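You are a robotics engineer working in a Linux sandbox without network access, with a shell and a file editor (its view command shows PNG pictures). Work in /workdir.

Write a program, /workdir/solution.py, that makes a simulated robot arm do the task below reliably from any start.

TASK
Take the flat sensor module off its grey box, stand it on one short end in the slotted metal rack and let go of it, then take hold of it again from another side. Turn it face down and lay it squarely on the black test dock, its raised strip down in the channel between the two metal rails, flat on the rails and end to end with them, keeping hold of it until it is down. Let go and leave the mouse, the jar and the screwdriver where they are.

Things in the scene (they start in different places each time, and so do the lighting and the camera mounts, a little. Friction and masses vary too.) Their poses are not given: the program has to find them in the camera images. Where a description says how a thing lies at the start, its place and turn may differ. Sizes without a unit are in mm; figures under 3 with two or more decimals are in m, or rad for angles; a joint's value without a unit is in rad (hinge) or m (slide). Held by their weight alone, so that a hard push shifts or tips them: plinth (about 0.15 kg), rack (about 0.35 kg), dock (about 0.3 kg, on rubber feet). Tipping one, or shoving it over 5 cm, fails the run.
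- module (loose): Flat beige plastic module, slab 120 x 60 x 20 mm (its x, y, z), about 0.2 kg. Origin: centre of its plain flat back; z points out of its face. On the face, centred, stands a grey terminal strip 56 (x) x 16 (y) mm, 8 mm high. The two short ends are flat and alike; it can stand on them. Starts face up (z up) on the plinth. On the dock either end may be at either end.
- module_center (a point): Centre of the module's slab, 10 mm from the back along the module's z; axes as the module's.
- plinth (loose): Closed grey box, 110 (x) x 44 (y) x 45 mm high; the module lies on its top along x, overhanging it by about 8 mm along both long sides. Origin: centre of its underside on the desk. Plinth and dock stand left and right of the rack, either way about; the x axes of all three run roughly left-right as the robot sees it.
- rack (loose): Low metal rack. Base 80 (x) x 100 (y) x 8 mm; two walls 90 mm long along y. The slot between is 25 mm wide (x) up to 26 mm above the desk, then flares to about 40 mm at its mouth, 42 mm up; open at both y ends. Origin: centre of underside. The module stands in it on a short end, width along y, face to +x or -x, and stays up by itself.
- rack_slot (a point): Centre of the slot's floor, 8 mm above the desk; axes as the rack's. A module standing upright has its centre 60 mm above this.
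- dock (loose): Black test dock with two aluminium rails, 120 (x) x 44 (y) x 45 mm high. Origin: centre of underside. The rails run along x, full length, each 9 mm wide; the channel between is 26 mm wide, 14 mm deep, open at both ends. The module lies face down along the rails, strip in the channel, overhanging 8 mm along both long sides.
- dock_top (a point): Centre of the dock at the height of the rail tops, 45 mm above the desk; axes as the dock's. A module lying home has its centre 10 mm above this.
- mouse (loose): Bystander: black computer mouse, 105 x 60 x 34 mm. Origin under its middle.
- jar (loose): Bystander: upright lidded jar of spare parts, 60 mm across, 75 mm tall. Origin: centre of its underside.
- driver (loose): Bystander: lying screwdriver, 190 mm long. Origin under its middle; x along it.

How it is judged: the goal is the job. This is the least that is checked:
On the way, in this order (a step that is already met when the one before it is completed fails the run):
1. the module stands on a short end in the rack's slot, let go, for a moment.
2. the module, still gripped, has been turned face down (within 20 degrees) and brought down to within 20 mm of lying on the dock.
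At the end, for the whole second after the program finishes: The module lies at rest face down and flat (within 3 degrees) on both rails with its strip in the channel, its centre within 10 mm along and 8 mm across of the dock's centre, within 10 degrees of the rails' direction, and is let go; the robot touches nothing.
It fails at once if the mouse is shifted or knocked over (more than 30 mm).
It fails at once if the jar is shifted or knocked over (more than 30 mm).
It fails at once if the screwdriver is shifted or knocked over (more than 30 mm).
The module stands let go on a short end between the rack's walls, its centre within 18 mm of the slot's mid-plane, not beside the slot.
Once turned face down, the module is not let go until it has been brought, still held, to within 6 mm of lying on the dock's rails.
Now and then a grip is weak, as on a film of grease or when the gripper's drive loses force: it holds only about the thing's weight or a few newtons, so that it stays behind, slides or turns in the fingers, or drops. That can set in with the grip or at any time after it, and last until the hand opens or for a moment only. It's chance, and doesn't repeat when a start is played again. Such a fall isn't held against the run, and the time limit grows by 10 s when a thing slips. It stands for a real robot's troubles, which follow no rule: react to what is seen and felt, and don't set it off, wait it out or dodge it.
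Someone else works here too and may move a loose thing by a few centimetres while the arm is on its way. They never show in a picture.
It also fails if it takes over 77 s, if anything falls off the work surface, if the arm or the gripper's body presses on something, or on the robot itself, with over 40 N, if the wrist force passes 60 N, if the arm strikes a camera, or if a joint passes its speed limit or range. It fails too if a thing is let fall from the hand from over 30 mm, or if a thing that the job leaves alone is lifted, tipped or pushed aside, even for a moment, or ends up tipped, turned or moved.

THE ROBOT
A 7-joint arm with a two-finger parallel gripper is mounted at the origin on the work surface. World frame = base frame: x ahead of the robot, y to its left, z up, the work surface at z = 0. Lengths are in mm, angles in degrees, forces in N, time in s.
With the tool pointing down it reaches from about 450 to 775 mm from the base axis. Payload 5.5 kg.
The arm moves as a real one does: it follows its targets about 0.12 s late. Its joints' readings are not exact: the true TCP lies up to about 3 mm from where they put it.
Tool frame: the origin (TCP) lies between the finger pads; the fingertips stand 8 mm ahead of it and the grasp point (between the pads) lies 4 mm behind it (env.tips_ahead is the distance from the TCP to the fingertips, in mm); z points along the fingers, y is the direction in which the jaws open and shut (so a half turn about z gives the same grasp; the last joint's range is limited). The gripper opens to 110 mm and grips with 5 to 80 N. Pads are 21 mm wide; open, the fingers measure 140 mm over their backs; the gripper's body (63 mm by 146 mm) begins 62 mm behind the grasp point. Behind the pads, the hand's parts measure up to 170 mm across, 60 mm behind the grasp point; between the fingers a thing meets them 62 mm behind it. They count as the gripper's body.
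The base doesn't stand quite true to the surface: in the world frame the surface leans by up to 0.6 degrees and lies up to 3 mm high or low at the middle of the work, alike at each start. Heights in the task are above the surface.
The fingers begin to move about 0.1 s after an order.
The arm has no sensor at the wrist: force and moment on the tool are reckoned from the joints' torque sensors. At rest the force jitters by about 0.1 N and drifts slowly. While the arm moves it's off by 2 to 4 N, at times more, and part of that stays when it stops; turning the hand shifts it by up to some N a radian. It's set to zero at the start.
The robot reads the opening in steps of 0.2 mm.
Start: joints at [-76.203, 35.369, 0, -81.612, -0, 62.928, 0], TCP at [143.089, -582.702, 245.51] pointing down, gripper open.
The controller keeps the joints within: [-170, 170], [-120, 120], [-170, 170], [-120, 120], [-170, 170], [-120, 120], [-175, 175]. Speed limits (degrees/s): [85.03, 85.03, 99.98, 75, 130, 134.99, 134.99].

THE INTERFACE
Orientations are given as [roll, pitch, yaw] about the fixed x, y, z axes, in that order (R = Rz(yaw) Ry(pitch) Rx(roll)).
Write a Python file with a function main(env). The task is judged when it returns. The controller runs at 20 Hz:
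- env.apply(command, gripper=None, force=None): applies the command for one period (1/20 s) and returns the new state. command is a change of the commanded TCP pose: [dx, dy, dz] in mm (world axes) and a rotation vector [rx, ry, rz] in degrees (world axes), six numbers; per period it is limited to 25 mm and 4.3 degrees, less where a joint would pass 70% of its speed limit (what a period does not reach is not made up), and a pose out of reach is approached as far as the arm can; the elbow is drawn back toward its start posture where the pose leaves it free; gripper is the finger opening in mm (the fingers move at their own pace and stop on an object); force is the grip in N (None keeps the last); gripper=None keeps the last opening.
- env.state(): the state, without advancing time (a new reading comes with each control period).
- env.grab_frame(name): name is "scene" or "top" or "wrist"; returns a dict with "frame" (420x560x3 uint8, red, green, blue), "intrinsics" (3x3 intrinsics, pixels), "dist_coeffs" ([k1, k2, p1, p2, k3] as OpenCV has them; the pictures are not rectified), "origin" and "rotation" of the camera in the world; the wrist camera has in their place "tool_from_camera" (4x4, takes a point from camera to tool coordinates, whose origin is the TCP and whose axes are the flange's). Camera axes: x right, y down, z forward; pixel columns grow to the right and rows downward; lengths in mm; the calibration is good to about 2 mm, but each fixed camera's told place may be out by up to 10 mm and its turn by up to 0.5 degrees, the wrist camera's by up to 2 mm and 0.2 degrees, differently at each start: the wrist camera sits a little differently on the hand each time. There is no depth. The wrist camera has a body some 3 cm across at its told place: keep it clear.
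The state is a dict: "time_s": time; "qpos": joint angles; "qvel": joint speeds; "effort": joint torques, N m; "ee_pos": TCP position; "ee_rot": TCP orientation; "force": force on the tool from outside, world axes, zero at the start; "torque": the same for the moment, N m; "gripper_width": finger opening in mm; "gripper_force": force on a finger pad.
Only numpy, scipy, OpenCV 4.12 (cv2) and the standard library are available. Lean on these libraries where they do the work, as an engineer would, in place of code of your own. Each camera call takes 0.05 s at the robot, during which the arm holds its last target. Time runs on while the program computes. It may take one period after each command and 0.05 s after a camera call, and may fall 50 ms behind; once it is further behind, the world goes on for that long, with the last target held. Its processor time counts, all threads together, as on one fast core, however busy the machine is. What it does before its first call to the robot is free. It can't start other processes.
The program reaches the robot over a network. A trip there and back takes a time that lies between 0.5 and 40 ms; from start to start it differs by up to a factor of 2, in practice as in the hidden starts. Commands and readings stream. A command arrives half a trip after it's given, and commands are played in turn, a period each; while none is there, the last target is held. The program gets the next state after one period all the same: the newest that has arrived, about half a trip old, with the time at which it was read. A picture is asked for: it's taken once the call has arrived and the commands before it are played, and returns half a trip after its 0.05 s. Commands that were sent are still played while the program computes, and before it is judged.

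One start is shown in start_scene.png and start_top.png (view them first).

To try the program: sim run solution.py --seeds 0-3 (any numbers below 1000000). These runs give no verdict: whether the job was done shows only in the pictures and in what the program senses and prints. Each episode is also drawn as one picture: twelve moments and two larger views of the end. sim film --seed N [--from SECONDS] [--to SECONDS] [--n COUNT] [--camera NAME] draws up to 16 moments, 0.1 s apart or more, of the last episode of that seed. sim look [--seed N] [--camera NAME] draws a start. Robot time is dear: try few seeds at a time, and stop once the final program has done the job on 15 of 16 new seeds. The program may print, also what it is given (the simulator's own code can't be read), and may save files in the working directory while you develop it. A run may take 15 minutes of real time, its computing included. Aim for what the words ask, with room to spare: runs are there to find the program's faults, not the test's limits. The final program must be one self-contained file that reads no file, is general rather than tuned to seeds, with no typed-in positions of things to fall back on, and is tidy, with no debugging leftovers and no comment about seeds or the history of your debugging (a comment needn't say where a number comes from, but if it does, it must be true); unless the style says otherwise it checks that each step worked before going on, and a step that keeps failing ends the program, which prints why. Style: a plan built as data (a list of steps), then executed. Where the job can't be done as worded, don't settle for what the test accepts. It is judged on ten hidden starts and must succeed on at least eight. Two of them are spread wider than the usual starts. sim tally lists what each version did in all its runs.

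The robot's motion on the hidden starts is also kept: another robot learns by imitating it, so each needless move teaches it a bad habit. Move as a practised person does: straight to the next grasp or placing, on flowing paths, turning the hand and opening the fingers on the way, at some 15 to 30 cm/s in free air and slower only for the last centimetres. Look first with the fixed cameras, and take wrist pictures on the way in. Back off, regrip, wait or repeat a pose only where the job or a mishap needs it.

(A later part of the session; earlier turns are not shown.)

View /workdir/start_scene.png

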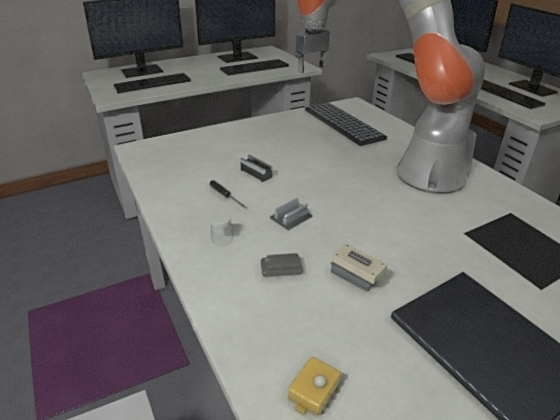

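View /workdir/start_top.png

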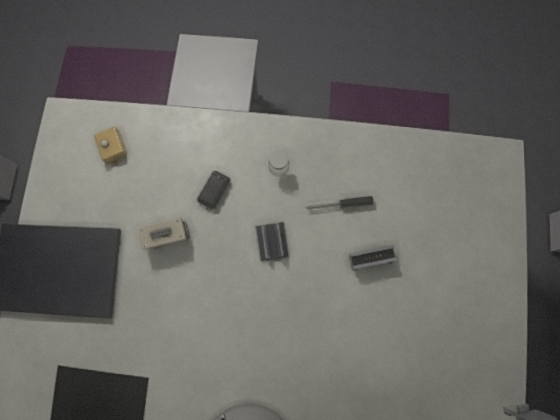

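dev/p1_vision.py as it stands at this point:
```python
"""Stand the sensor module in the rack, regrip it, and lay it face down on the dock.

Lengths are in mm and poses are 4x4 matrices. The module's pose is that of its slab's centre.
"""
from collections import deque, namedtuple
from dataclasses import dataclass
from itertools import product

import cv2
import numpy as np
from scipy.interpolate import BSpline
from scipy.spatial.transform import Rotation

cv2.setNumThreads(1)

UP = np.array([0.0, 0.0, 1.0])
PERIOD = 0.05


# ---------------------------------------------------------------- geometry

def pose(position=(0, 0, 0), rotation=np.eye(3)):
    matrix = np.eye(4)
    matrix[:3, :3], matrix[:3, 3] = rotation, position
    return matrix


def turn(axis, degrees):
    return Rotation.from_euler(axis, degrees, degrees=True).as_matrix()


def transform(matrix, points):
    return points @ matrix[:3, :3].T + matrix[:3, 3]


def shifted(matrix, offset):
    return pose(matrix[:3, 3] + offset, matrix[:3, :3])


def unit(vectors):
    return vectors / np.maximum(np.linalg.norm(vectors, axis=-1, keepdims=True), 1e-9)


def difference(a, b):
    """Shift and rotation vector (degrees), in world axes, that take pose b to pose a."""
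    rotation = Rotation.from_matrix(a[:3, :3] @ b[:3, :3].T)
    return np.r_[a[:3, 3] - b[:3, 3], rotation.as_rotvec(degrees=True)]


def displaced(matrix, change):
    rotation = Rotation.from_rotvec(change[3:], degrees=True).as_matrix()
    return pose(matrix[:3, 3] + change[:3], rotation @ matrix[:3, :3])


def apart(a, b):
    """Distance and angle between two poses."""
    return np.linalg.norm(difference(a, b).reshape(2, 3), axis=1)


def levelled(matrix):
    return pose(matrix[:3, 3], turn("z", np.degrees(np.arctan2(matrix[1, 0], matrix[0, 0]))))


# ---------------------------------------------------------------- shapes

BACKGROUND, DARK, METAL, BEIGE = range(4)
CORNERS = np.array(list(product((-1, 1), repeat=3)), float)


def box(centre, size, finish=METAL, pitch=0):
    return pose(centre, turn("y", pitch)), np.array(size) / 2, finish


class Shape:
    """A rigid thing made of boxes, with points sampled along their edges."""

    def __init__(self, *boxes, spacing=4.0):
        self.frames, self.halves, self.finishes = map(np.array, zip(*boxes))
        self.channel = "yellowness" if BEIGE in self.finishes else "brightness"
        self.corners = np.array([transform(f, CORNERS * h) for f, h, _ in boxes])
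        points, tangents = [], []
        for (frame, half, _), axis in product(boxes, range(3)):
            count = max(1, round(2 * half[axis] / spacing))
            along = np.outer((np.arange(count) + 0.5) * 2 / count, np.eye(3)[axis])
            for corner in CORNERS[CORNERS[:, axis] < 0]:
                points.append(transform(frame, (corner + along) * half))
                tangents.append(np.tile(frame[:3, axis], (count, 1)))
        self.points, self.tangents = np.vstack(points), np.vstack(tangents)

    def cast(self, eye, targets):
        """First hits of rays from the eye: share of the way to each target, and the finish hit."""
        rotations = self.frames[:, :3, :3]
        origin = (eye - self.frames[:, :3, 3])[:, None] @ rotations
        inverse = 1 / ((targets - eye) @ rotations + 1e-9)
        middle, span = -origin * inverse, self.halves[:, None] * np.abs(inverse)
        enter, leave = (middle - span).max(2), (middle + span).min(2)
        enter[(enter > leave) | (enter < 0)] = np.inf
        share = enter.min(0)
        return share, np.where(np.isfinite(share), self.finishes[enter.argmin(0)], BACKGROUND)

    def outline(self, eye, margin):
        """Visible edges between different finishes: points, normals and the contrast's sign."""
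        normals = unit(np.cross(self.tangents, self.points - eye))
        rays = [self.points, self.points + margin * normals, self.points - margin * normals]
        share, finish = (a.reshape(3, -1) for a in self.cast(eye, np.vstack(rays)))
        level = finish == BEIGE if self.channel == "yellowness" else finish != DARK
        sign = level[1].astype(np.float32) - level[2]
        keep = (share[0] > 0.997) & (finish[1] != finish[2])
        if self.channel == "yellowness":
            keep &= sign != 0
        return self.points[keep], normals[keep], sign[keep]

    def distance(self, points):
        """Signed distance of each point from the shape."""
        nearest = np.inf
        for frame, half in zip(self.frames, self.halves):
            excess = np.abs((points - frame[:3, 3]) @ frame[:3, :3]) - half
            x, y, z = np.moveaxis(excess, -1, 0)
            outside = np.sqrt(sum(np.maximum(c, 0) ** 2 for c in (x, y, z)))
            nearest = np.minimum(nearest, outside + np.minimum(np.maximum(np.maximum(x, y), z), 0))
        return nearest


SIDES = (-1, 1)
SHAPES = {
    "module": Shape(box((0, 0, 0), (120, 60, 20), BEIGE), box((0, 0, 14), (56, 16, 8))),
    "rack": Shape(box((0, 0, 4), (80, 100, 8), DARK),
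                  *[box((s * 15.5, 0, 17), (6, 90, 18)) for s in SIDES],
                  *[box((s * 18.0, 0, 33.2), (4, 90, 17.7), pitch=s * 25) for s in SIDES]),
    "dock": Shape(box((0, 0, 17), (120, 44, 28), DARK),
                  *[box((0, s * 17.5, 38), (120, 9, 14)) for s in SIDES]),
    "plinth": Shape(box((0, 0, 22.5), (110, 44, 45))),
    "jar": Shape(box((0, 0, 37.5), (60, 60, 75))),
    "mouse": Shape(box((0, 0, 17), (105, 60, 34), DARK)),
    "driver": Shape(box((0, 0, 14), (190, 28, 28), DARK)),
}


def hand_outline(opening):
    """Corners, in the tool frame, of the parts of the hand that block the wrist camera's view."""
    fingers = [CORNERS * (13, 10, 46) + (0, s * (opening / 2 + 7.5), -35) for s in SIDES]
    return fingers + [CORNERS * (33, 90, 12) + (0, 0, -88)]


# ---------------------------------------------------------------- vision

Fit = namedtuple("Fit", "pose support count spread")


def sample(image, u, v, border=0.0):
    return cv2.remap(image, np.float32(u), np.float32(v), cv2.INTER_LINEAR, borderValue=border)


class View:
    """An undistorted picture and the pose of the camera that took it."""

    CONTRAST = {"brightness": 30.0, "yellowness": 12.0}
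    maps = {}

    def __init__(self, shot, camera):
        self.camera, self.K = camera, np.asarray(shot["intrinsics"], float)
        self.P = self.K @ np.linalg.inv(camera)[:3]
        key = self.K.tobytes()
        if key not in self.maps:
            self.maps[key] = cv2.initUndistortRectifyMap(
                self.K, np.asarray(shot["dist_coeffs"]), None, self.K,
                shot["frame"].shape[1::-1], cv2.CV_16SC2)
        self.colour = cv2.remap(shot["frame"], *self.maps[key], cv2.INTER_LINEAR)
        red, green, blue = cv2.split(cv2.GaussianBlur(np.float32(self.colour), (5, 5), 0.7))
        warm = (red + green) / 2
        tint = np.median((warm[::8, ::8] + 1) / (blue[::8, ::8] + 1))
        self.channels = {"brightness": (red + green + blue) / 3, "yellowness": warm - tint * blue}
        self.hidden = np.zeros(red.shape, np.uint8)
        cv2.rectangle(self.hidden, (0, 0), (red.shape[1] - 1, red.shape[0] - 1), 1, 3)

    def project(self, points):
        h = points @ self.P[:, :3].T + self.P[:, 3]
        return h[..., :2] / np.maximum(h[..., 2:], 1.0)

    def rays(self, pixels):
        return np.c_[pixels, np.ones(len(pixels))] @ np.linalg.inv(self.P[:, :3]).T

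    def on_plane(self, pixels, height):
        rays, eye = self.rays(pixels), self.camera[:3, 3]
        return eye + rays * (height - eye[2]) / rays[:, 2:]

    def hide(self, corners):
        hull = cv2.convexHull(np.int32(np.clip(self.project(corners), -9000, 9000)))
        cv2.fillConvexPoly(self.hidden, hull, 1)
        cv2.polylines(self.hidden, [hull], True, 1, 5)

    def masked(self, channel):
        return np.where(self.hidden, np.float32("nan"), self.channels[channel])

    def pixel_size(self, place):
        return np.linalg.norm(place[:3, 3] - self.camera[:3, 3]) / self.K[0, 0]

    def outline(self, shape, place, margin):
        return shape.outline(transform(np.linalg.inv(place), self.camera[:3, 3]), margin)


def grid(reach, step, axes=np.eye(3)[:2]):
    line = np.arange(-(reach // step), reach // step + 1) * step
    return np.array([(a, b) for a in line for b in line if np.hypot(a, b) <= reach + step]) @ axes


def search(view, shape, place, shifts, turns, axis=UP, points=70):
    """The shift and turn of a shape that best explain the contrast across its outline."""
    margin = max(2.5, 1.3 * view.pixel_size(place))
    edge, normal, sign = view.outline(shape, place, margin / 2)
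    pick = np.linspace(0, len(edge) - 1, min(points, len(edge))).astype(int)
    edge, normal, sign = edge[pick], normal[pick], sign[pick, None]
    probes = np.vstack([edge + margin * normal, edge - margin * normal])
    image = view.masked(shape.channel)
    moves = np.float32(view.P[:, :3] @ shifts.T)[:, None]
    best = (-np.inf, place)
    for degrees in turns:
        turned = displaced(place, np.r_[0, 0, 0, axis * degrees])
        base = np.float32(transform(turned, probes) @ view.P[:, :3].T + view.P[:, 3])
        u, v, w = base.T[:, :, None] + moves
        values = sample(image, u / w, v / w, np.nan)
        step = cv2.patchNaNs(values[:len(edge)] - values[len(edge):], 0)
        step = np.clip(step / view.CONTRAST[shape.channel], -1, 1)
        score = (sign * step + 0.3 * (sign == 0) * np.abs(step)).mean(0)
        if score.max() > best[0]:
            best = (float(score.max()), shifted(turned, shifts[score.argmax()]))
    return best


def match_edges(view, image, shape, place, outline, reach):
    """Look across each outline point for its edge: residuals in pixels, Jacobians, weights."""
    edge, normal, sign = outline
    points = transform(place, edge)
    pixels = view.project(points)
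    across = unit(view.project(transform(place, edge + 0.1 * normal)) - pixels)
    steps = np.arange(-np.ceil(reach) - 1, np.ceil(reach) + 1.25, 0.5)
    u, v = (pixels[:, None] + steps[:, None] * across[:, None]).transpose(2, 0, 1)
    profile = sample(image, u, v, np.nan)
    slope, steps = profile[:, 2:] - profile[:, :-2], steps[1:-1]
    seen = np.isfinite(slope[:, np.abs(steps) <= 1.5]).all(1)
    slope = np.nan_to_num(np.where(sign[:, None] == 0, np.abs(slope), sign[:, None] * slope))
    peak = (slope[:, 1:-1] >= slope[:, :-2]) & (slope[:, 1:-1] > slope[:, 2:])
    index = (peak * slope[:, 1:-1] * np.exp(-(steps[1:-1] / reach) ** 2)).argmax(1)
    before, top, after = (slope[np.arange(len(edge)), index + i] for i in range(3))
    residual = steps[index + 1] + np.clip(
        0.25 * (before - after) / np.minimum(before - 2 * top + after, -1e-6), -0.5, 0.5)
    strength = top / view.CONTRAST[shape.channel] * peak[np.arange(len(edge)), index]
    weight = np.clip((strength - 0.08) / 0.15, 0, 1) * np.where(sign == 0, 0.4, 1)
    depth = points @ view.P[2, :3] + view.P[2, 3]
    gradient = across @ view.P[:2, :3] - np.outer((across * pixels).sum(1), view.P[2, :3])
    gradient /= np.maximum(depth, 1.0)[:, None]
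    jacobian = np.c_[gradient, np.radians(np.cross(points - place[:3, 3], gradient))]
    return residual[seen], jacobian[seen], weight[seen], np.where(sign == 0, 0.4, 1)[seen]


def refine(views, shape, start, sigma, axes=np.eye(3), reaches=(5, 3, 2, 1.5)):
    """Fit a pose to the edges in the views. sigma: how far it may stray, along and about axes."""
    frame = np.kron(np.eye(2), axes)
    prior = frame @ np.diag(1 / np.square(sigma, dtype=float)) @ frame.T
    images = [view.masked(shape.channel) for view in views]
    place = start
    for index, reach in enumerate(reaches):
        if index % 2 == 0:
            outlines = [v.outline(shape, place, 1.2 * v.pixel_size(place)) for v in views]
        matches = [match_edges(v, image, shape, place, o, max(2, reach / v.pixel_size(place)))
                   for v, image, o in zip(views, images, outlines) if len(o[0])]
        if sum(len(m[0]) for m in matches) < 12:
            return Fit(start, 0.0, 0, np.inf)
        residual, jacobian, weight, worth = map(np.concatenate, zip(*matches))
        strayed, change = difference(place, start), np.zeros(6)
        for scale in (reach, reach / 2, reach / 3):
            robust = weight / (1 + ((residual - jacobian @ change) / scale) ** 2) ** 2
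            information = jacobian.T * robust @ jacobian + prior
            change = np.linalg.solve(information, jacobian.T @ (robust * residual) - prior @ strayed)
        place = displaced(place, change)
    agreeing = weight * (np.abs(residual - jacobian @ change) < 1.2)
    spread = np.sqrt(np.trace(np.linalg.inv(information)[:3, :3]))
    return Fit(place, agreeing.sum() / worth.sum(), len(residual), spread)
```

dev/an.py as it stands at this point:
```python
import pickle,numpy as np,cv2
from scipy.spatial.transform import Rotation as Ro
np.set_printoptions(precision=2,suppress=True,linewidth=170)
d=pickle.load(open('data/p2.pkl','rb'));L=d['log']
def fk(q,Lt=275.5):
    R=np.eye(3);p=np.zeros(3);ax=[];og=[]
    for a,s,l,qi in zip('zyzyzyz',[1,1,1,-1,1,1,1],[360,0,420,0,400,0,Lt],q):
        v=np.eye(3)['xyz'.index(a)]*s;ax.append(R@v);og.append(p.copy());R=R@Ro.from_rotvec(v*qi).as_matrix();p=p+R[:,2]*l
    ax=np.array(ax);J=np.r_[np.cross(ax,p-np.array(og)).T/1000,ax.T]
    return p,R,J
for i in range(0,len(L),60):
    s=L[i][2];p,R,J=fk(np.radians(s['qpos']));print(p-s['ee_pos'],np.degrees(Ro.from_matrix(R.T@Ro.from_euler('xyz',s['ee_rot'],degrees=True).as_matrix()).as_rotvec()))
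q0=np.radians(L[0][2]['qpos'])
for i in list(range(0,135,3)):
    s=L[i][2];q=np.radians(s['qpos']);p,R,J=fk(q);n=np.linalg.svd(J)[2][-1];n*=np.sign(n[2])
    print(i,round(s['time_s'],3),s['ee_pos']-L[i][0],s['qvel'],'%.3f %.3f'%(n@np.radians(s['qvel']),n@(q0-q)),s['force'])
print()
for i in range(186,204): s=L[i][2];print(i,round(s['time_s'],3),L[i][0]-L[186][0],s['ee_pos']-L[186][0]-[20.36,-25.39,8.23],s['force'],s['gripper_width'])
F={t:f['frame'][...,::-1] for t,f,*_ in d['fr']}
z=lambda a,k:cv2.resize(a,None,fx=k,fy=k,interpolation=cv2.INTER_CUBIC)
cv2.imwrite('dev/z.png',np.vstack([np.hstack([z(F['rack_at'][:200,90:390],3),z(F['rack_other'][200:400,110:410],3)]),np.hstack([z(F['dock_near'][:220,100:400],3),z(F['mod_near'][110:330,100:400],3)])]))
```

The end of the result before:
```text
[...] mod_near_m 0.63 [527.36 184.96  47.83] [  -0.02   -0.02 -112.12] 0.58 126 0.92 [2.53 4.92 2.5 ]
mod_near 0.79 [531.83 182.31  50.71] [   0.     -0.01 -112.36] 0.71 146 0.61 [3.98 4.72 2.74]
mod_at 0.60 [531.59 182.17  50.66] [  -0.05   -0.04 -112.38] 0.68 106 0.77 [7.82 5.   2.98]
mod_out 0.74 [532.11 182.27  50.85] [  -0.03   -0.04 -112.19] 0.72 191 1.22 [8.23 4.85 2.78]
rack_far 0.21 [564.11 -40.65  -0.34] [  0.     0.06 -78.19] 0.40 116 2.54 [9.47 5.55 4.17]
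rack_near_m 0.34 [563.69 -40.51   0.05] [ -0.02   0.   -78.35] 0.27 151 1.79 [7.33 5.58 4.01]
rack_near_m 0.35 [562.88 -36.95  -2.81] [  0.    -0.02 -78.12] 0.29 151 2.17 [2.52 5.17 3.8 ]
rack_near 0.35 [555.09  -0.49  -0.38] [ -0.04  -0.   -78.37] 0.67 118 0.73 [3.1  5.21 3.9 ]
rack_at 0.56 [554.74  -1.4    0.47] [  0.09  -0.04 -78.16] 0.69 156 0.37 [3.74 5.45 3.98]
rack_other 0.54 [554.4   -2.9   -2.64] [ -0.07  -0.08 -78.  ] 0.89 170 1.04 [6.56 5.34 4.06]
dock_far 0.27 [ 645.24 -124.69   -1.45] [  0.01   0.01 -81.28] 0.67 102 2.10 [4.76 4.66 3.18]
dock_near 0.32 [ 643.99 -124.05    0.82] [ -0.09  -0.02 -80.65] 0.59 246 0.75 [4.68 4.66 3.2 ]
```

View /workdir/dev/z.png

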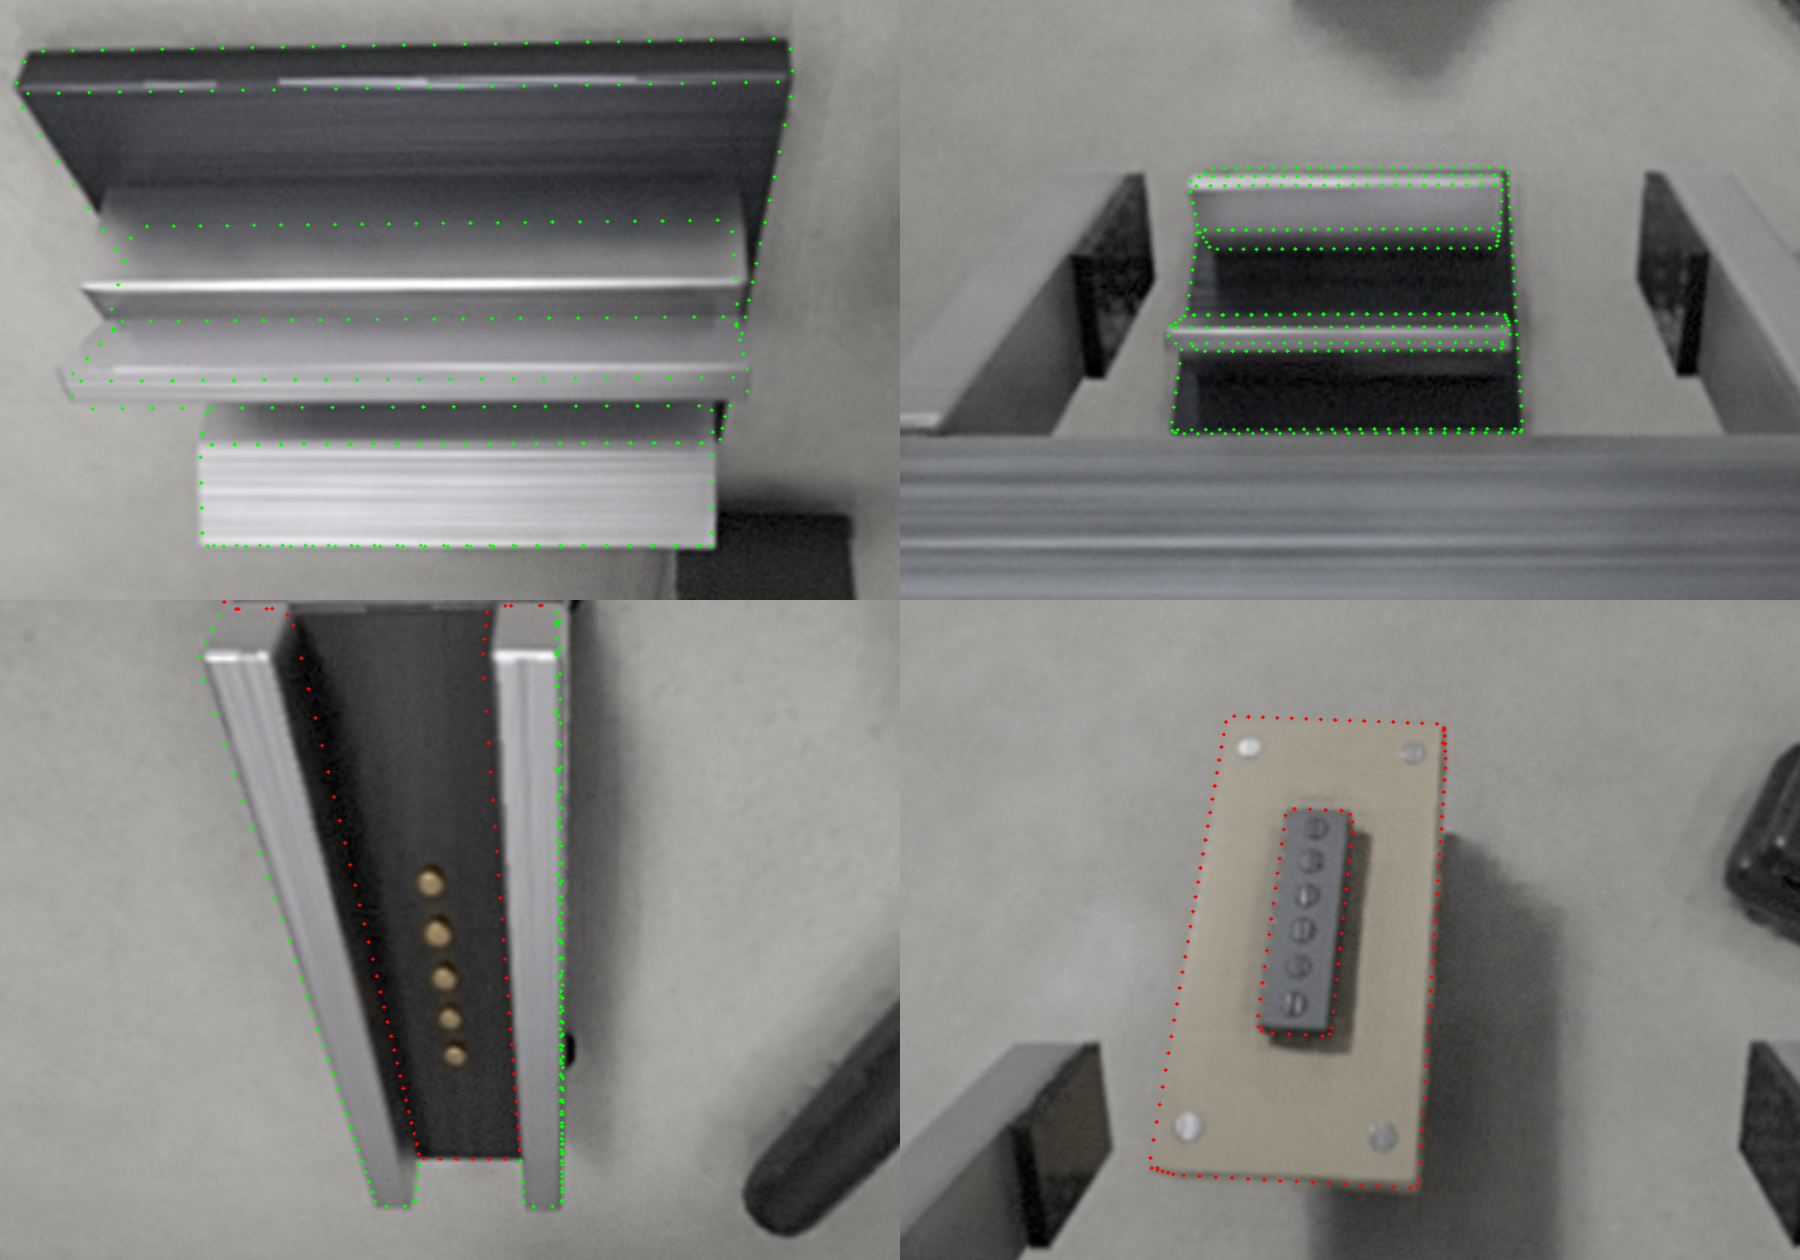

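```bash
cd /workdir; python3 - <<'E'
s=open('dev/p1_vision.py').read()
s=s.replace('''box((s * 15.5, 0, 17), (6, 90, 18))''','''box((s * 17.5, 0, 17), (10, 90, 18))''')
s=s.replace('''box((s * 18.0, 0, 33.2), (4, 90, 17.7), pitch=s * 25)''','''box((s * 18.0, 0, 33.2), (4, 90, 17.7), pitch=s * 25)''')
s=s.replace('''Shape(box((0, 0, 14), (190, 28, 28), DARK)),''','''Shape(box((-48, 0, 12), (94, 24, 24), DARK), box((47, 0, 12), (96, 7, 7), DARK)),''')
s=s.replace('''        self.hidden = np.zeros(red.shape, np.uint8)
''','''        self.blockers = []
        self.hidden = np.zeros(red.shape, np.uint8)
''')
s=s.replace('''        return shape.outline(transform(np.linalg.inv(place), self.camera[:3, 3]), margin)
''','''        """The shape's outline, less what the blockers cover or nearly cover."""
        eye = self.camera[:3, 3]
        edge, normal, sign = shape.outline(transform(np.linalg.inv(place), eye), margin)
        for blocker, at in self.blockers:
            local = np.linalg.inv(at)
            near = transform(local @ place, np.vstack([edge + 2 * normal, edge - 2 * normal]))
            keep = (blocker.cast(transform(local, eye), near)[0] > 0.97).reshape(2, -1).all(0)
            edge, normal, sign = edge[keep], normal[keep], sign[keep]
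        return edge, normal, sign
''')
s=s.replace('''    pick = np.linspace(0, len(edge) - 1, min(points, len(edge))).astype(int)
''','''    if not len(edge):
        return 0.0, place
    pick = np.linspace(0, len(edge) - 1, min(points, len(edge))).astype(int)
''')
s+='''

def blobs(mask, smallest):
    """The pixel coordinates of each large enough patch of a mask."""
    count, labels, stats, _ = cv2.connectedComponentsWithStats(np.uint8(mask))
    return [cv2.findNonZero(np.uint8(labels == i))[:, 0].astype(float)
            for i in range(1, count) if stats[i, cv2.CC_STAT_AREA] >= smallest]


def beige_mask(view):
    """Yellowish pixels, without strong yellows and what is next to them."""
    ratio = view.channels["yellowness"] / (view.channels["brightness"] + 20)
    vivid = cv2.dilate(np.uint8(ratio > 0.45), np.ones((9, 9), np.uint8))
    mask = np.uint8((ratio > 0.075) & (vivid == 0) & (view.hidden == 0))
    return cv2.morphologyEx(mask, cv2.MORPH_OPEN, np.ones((3, 3), np.uint8))


def in_front(points):
    """Whether points lie on the part of the desk in front of the robot."""
    x, y = points[..., 0], points[..., 1]
    return (x > 280) & (np.hypot(x, y) < 1000)


def find_jar(view, things):
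    """The jar, by its lid: a disc that is lighter than all that surrounds it."""
    centres = grid(620, 4) + (things["rack"][0, 3], things["rack"][1, 3], 75)
    centres = centres[in_front(centres)]
    for name, place in things.items():
        flat = transform(np.linalg.inv(place), centres) * (1, 1, 0)
        centres = centres[SHAPES[name].distance(flat) > 25]
    angles = np.linspace(0, 2 * np.pi, 12, endpoint=False)
    ring = np.c_[np.cos(angles), np.sin(angles), 0 * angles]
    image = view.masked("brightness")

    def around(radius):
        pixels = view.project(np.float32(centres + radius * ring[:, None]))
        return np.vstack([sample(image, *part.transpose(2, 1, 0), np.nan)
                          for part in np.array_split(pixels, 4, axis=1)])

    lid = around(23)
    step = np.clip((lid - around(34)) / 12, -1, 1)
    score = np.nan_to_num(step.mean(1) + step.min(1) / 2 - lid.std(1) / 12, nan=-9)
    return pose(centres[score.argmax()] * (1, 1, 0))


def find_things(view):
    """Rough poses of all things in the view from above."""
    light = view.channels["brightness"]
    desk = cv2.morphologyEx(light, cv2.MORPH_CLOSE, np.ones((45, 45), np.uint8))
    dark = cv2.morphologyEx(np.uint8(light < 0.62 * desk), cv2.MORPH_CLOSE, np.ones((5, 5), np.uint8))
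    patches = {"brightness": blobs(dark, 120), "yellowness": blobs(beige_mask(view), 300)}
    sideways = range(-60, 61, 5)
    wanted = (("module", 55, sideways), ("dock", 0, sideways), ("rack", 0, range(-40, 41, 5)),
              ("mouse", 0, range(0, 180, 12)), ("driver", 0, range(0, 360, 8)))
    things = {}
    for name, height, turns in wanted:
        shape, found = SHAPES[name], []
        for pixels in patches[shape.channel]:
            spots = view.on_plane(pixels, height + 20)
            centre = spots.mean(0) - 20 * UP
            taken = any(np.linalg.norm(centre[:2] - p[:2, 3]) < 35 for p in things.values())
            if taken or not in_front(centre) or len(pixels) > 4000:
                continue
            reach = np.clip(np.ptp(spots, axis=0).max() - 100, 16, 70) + 45 * (name == "driver")
            found.append(search(view, shape, pose(centre, turn("z", 90)), grid(reach, 4), turns))
        if found:
            start = max(found, key=lambda f: f[0])[1]
            things[name] = refine([view], shape, start, (5, 5, 0.01, 0.01, 0.01, 5)).pose
        elif name in ("module", "dock", "rack"):
            raise Failure(f"the {name} is not in the picture from above")
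    things["jar"] = find_jar(view, things)
    things["plinth"] = shifted(things["module"], -55 * UP)
    return things
'''
s=s.replace('''PERIOD = 0.05
''','''PERIOD = 0.05


class Mishap(Exception):
    """A step went wrong; the job is planned afresh from how things are now."""


class Failure(Exception):
    """The job cannot go on."""
''')
open('dev/p1_vision.py','w').write(s)
E
mkdir -p tops; for s in $(seq 0 47); do f=$(sim look --seed $s --camera top | awk '{print $2}'); mv $f tops/$(printf %02d $s).png; done
cat > dev/t2.py <<'E'
import sys,pickle,time,glob; sys.path.insert(0,'dev')
from p1_vision import *
np.set_printoptions(precision=0,suppress=True,linewidth=200)
top=pickle.load(open('data/p2.pkl','rb'))['top'];ims=[]
for fn in sorted(glob.glob('tops/*.png')):
    f=dict(top,frame=cv2.imread(fn)[...,::-1].copy());t=time.process_time()
    v=View(f,pose(f['origin'],turn('xyz',f['rotation'])));T=find_things(v)
    print(fn,'%.2f'%(time.process_time()-t),*[(n,np.r_[T[n][:2,3],np.degrees(np.arctan2(T[n][1,0],T[n][0,0]))-90]) for n in ('module','rack','dock','jar')])
    im=v.colour[...,::-1].copy()
    for (n,p),c in zip(T.items(),[(0,0,255),(0,255,0),(255,0,0),(255,255,0),(255,0,255),(0,255,255)]):
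        cv2.polylines(im,[cv2.convexHull(np.int32(np.round(v.project(transform(p,SHAPES[n].corners.reshape(-1,3))))))],True,c,1)
    ims.append(im[105:330,110:450])
cv2.imwrite('dev/m.png',np.vstack([np.hstack(ims[i*6:i*6+6]) for i in range(len(ims)//6)]))
E
OMP_NUM_THREADS=1 python3 dev/t2.py
```

View /workdir/dev/m.png

```text
tops/00.png 0.66 ('module', array([782., 480., -50.])) ('rack', array([560.,  -0.,  12.])) ('dock', array([ 650., -122.,    9.])) ('jar', array([704.,   8., -90.]))
tops/01.png 0.44 ('module', array([760., 458., -60.])) ('rack', array([510., -45.,  -5.])) ('dock', array([407., 279.,  -3.])) ('jar', array([470., 335., -90.]))
tops/02.png 0.64 ('module', array([732., 479., -45.])) ('rack', array([541.,  88.,   2.])) ('dock', array([ 551., -224.,  -13.])) ('jar', array([725.,  32., -90.]))
tops/03.png 0.64 ('module', array([816., 433., -49.])) ('rack', array([579.,  15.,  -5.])) ('dock', array([588., 242., -17.])) ('jar', array([807., -57., -90.]))
tops/04.png 0.25 ('module', array([824., 423., -55.])) ('rack', array([539., -44.,  -9.])) ('dock', array([ 552., -346.,  -20.])) ('jar', array([767., -64., -90.]))
tops/05.png 0.40 ('module', array([793., 467., -60.])) ('rack', array([567., -72.,  -3.])) ('dock', array([566., 208., -20.])) ('jar', array([775.,  20., -90.]))
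tops/06.png 0.26 ('module', array([790., 466., -60.])) ('rack', array([434.,  36., -19.])) ('dock', array([ 640., -151.,   -9.])) ('jar', array([682., -64., -90.]))
tops/07.png 0.40 ('module', array([841., 424., -55.])) ('rack', array([500.,  67., -16.])) ('dock', array([663., 288.,   5.])) ('jar', array([704., -25., -90.]))
tops/08.png 0.26 ('module', array([809., 478., -51.])) ('rack', array([548.,  46., -13.])) ('dock', array([ 534., -302.,   -9.])) ('jar', array([732.,  -6., -90.]))
tops/09.png 0.57 ('module', array([759., 458., -59.])) ('rack', array([ 603., -107.,  -17.])) ('dock', array([491., 198.,  17.])) ('jar', array([755.,  33., -90.]))
tops/10.png 0.35 ('module', array([828., 463., -60.])) ('rack', array([565.,   3.,  -1.])) ('dock', array([ 613., -209.,   11.])) ('jar', array([817.,   3., -90.]))
tops/11.png 0.39 ('module', array([811., 425., -58.])) ('rack', array([446., -86.,   1.])) ('dock', array([ 416., -338.,  -20.])) ('jar', array([734., -46., -90.]))
tops/12.png 0.43 ('module', array([798., 471., -48.])) ('rack', array([ 545., -114.,  -16.])) ('dock', array([421., 314., -17.])) ('jar', array([781.,  18., -90.]))
tops/13.png 0.54 ('module', array([792., 453., -60.])) ('rack', array([649., -40., -15.])) ('dock', array([530., 165., -21.])) ('jar', array([781.,  36., -90.]))
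tops/14.png 0.33 ('module', array([823., 471., -47.])) ('rack', array([655.,  74.,   2.])) ('dock', array([509., 170.,   5.])) ('jar', array([979., 110., -90.]))
tops/15.png 0.41 ('module', array([807., 433., -60.])) ('rack', array([579.,  -7.,  -0.])) ('dock', array([ 472., -363.,   -8.])) ('jar', array([535., 329., -90.]))
tops/16.png 0.33 ('module', array([822., 421., -55.])) ('rack', array([677.,  54., -19.])) ('dock', array([509., 136.,   7.])) ('jar', array([757., -46., -90.]))
tops/17.png 0.63 ('module', array([807., 445., -55.])) ('rack', array([531., -31., -17.])) ('dock', array([ 432., -246.,    2.])) ('jar', array([299., 477., -90.]))
tops/18.png 0.55 ('module', array([820., 431., -62.])) ('rack', array([ 574., -121.,   11.])) ('dock', array([624., 152.,  -0.])) ('jar', array([978.,  83., -90.]))
tops/19.png 0.46 ('module', array([780., 469., -48.])) ('rack', array([590.,  50.,  -5.])) ('dock', array([496., 199.,  -1.])) ('jar', array([738.,  10., -90.]))
tops/20.png 0.25 ('module', array([805., 481., -47.])) ('rack', array([560., -47.,  -9.])) ('dock', array([441., 318.,  17.])) ('jar', array([772., -27., -90.]))
tops/21.png 0.28 ('module', array([774., 492., -55.])) ('rack', array([477.,  21.,  17.])) ('dock', array([ 406., -281.,  -16.])) ('jar', array([945., 137., -90.]))
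tops/22.png 0.50 ('module', array([824., 441., -52.])) ('rack', array([505.,   6.,  10.])) ('dock', array([585., 256., -19.])) ('jar', array([797.,  10., -90.]))
tops/23.png 0.25 ('module', array([818., 454., -53.])) ('rack', array([619., -29., -18.])) ('dock', array([ 466., -113.,  -14.])) ('jar', array([795.,  -1., -90.]))
tops/24.png 0.58 ('module', array([799., 440., -47.])) ('rack', array([508., -60.,  12.])) ('dock', array([586., 221., -20.])) ('jar', array([772.,   4., -90.]))
tops/25.png 0.40 ('module', array([793., 451., -59.])) ('rack', array([634., -97.,  -7.])) ('dock', array([ 551., -259.,   12.])) ('jar', array([ 874., -449.,  -90.]))
tops/26.png 0.38 ('module', array([807., 448., -52.])) ('rack', array([462., -99.,  13.])) ('dock', array([ 480., -225.,  -16.])) ('jar', array([966.,  97., -90.]))
tops/27.png 0.46 ('module', array([820., 439., -58.])) ('rack', array([653., -76.,   9.])) ('dock', array([567., 171., -15.])) ('jar', array([809., -24., -90.]))
tops/28.png 0.56 ('module', array([777., 431., -60.])) ('rack', array([668., -32.,   8.])) ('dock', array([ 488., -367.,   16.])) ('jar', array([ 824., -432.,  -90.]))
tops/29.png 0.42 ('module', array([452., 128.,  -6.])) ('rack', array([621.,  84.,  16.])) ('dock', array([ 512., -235.,   -5.])) ('jar', array([709., -60., -90.]))
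tops/30.png 0.42 ('module', array([780., 463., -47.])) ('rack', array([ 451., -103.,   12.])) ('dock', array([ 568., -190.,  -17.])) ('jar', array([719.,   1., -90.]))
tops/31.png 0.39 ('module', array([717., 477., -55.])) ('rack', array([538., -58.,  12.])) ('dock', array([583., 263.,  -9.])) ('jar', array([746.,  18., -90.]))
tops/32.png 0.55 ('module', array([801., 474., -46.])) ('rack', array([545., -67.,   3.])) ('dock', array([579., 307.,   6.])) ('jar', array([521., 433., -90.]))
tops/33.png 0.42 ('module', array([827., 450., -59.])) ('rack', array([654.,  21., -16.])) ('dock', array([597., 306.,  -2.])) ('jar', array([766.,  17., -90.]))
tops/34.png 0.25 ('module', array([797., 451., -56.])) ('rack', array([524.,  24.,   7.])) ('dock', array([ 397., -204.,   13.])) ('jar', array([728., -20., -90.]))
tops/35.png 0.39 ('module', array([778., 459., -58.])) ('rack', array([580., -81.,  16.])) ('dock', array([524., 254.,  15.])) ('jar', array([736., -17., -90.]))
tops/36.png 0.37 ('module', array([811., 489., -46.])) ('rack', array([466., -21.,   3.])) ('dock', array([ 461., -313.,   13.])) ('jar', array([726.,  63., -90.]))
tops/37.png 0.56 ('module', array([764., 445., -58.])) ('rack', array([573., -22.,  -8.])) ('dock', array([597., 247., -18.])) ('jar', array([717., -70., -90.]))
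tops/38.png 0.47 ('module', array([819., 440., -48.])) ('rack', array([638., -62.,   5.])) ('dock', array([ 583., -342.,   -3.])) ('jar', array([ 690., -126.,  -90.]))
tops/39.png 0.36 ('module', array([788., 464., -48.])) ('rack', array([564.,  81., -11.])) ('dock', array([628., 290., -13.])) ('jar', array([756., -35., -90.]))
tops/40.png 0.59 ('module', array([785., 435., -64.])) ('rack', array([482., -22.,   2.])) ('dock', array([483., 196., -10.])) ('jar', array([734., -54., -90.]))
tops/41.png 0.51 ('module', array([806., 469., -48.])) ('rack', array([532., -44.,  -7.])) ('dock', array([ 620., -180.,    2.])) ('jar', array([712.,  24., -90.]))
tops/42.png 0.31 ('module', array([826., 481., -48.])) ('rack', array([526., -48.,   2.])) ('dock', array([ 471., -268.,    8.])) ('jar', array([726.,   4., -90.]))
tops/43.png 0.54 ('module', array([806., 466., -57.])) ('rack', array([526.,  12., -10.])) ('dock', array([ 486., -277.,  -12.])) ('jar', array([898., -48., -90.]))
tops/44.png 0.73 ('module', array([771., 462., -48.])) ('rack', array([624., 121.,  16.])) ('dock', array([ 594., -204.,   -7.])) ('jar', array([784.,  -3., -90.]))
tops/45.png 0.55 ('module', array([820., 443., -52.])) ('rack', array([494., 116.,   4.])) ('dock', array([ 552., -321.,    0.])) ('jar', array([758., -32., -90.]))
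tops/46.png 0.55 ('module', array([811., 457., -60.])) ('rack', array([543., -57.,   9.])) ('dock', array([ 575., -363.,   11.])) ('jar', array([791., -33., -90.]))
tops/47.png 0.52 ('module', array([790., 464., -48.])) ('rack', array([608., 111.,   2.])) ('dock', array([ 469., -252.,   14.])) ('jar', array([740.,   7., -90.]))
```

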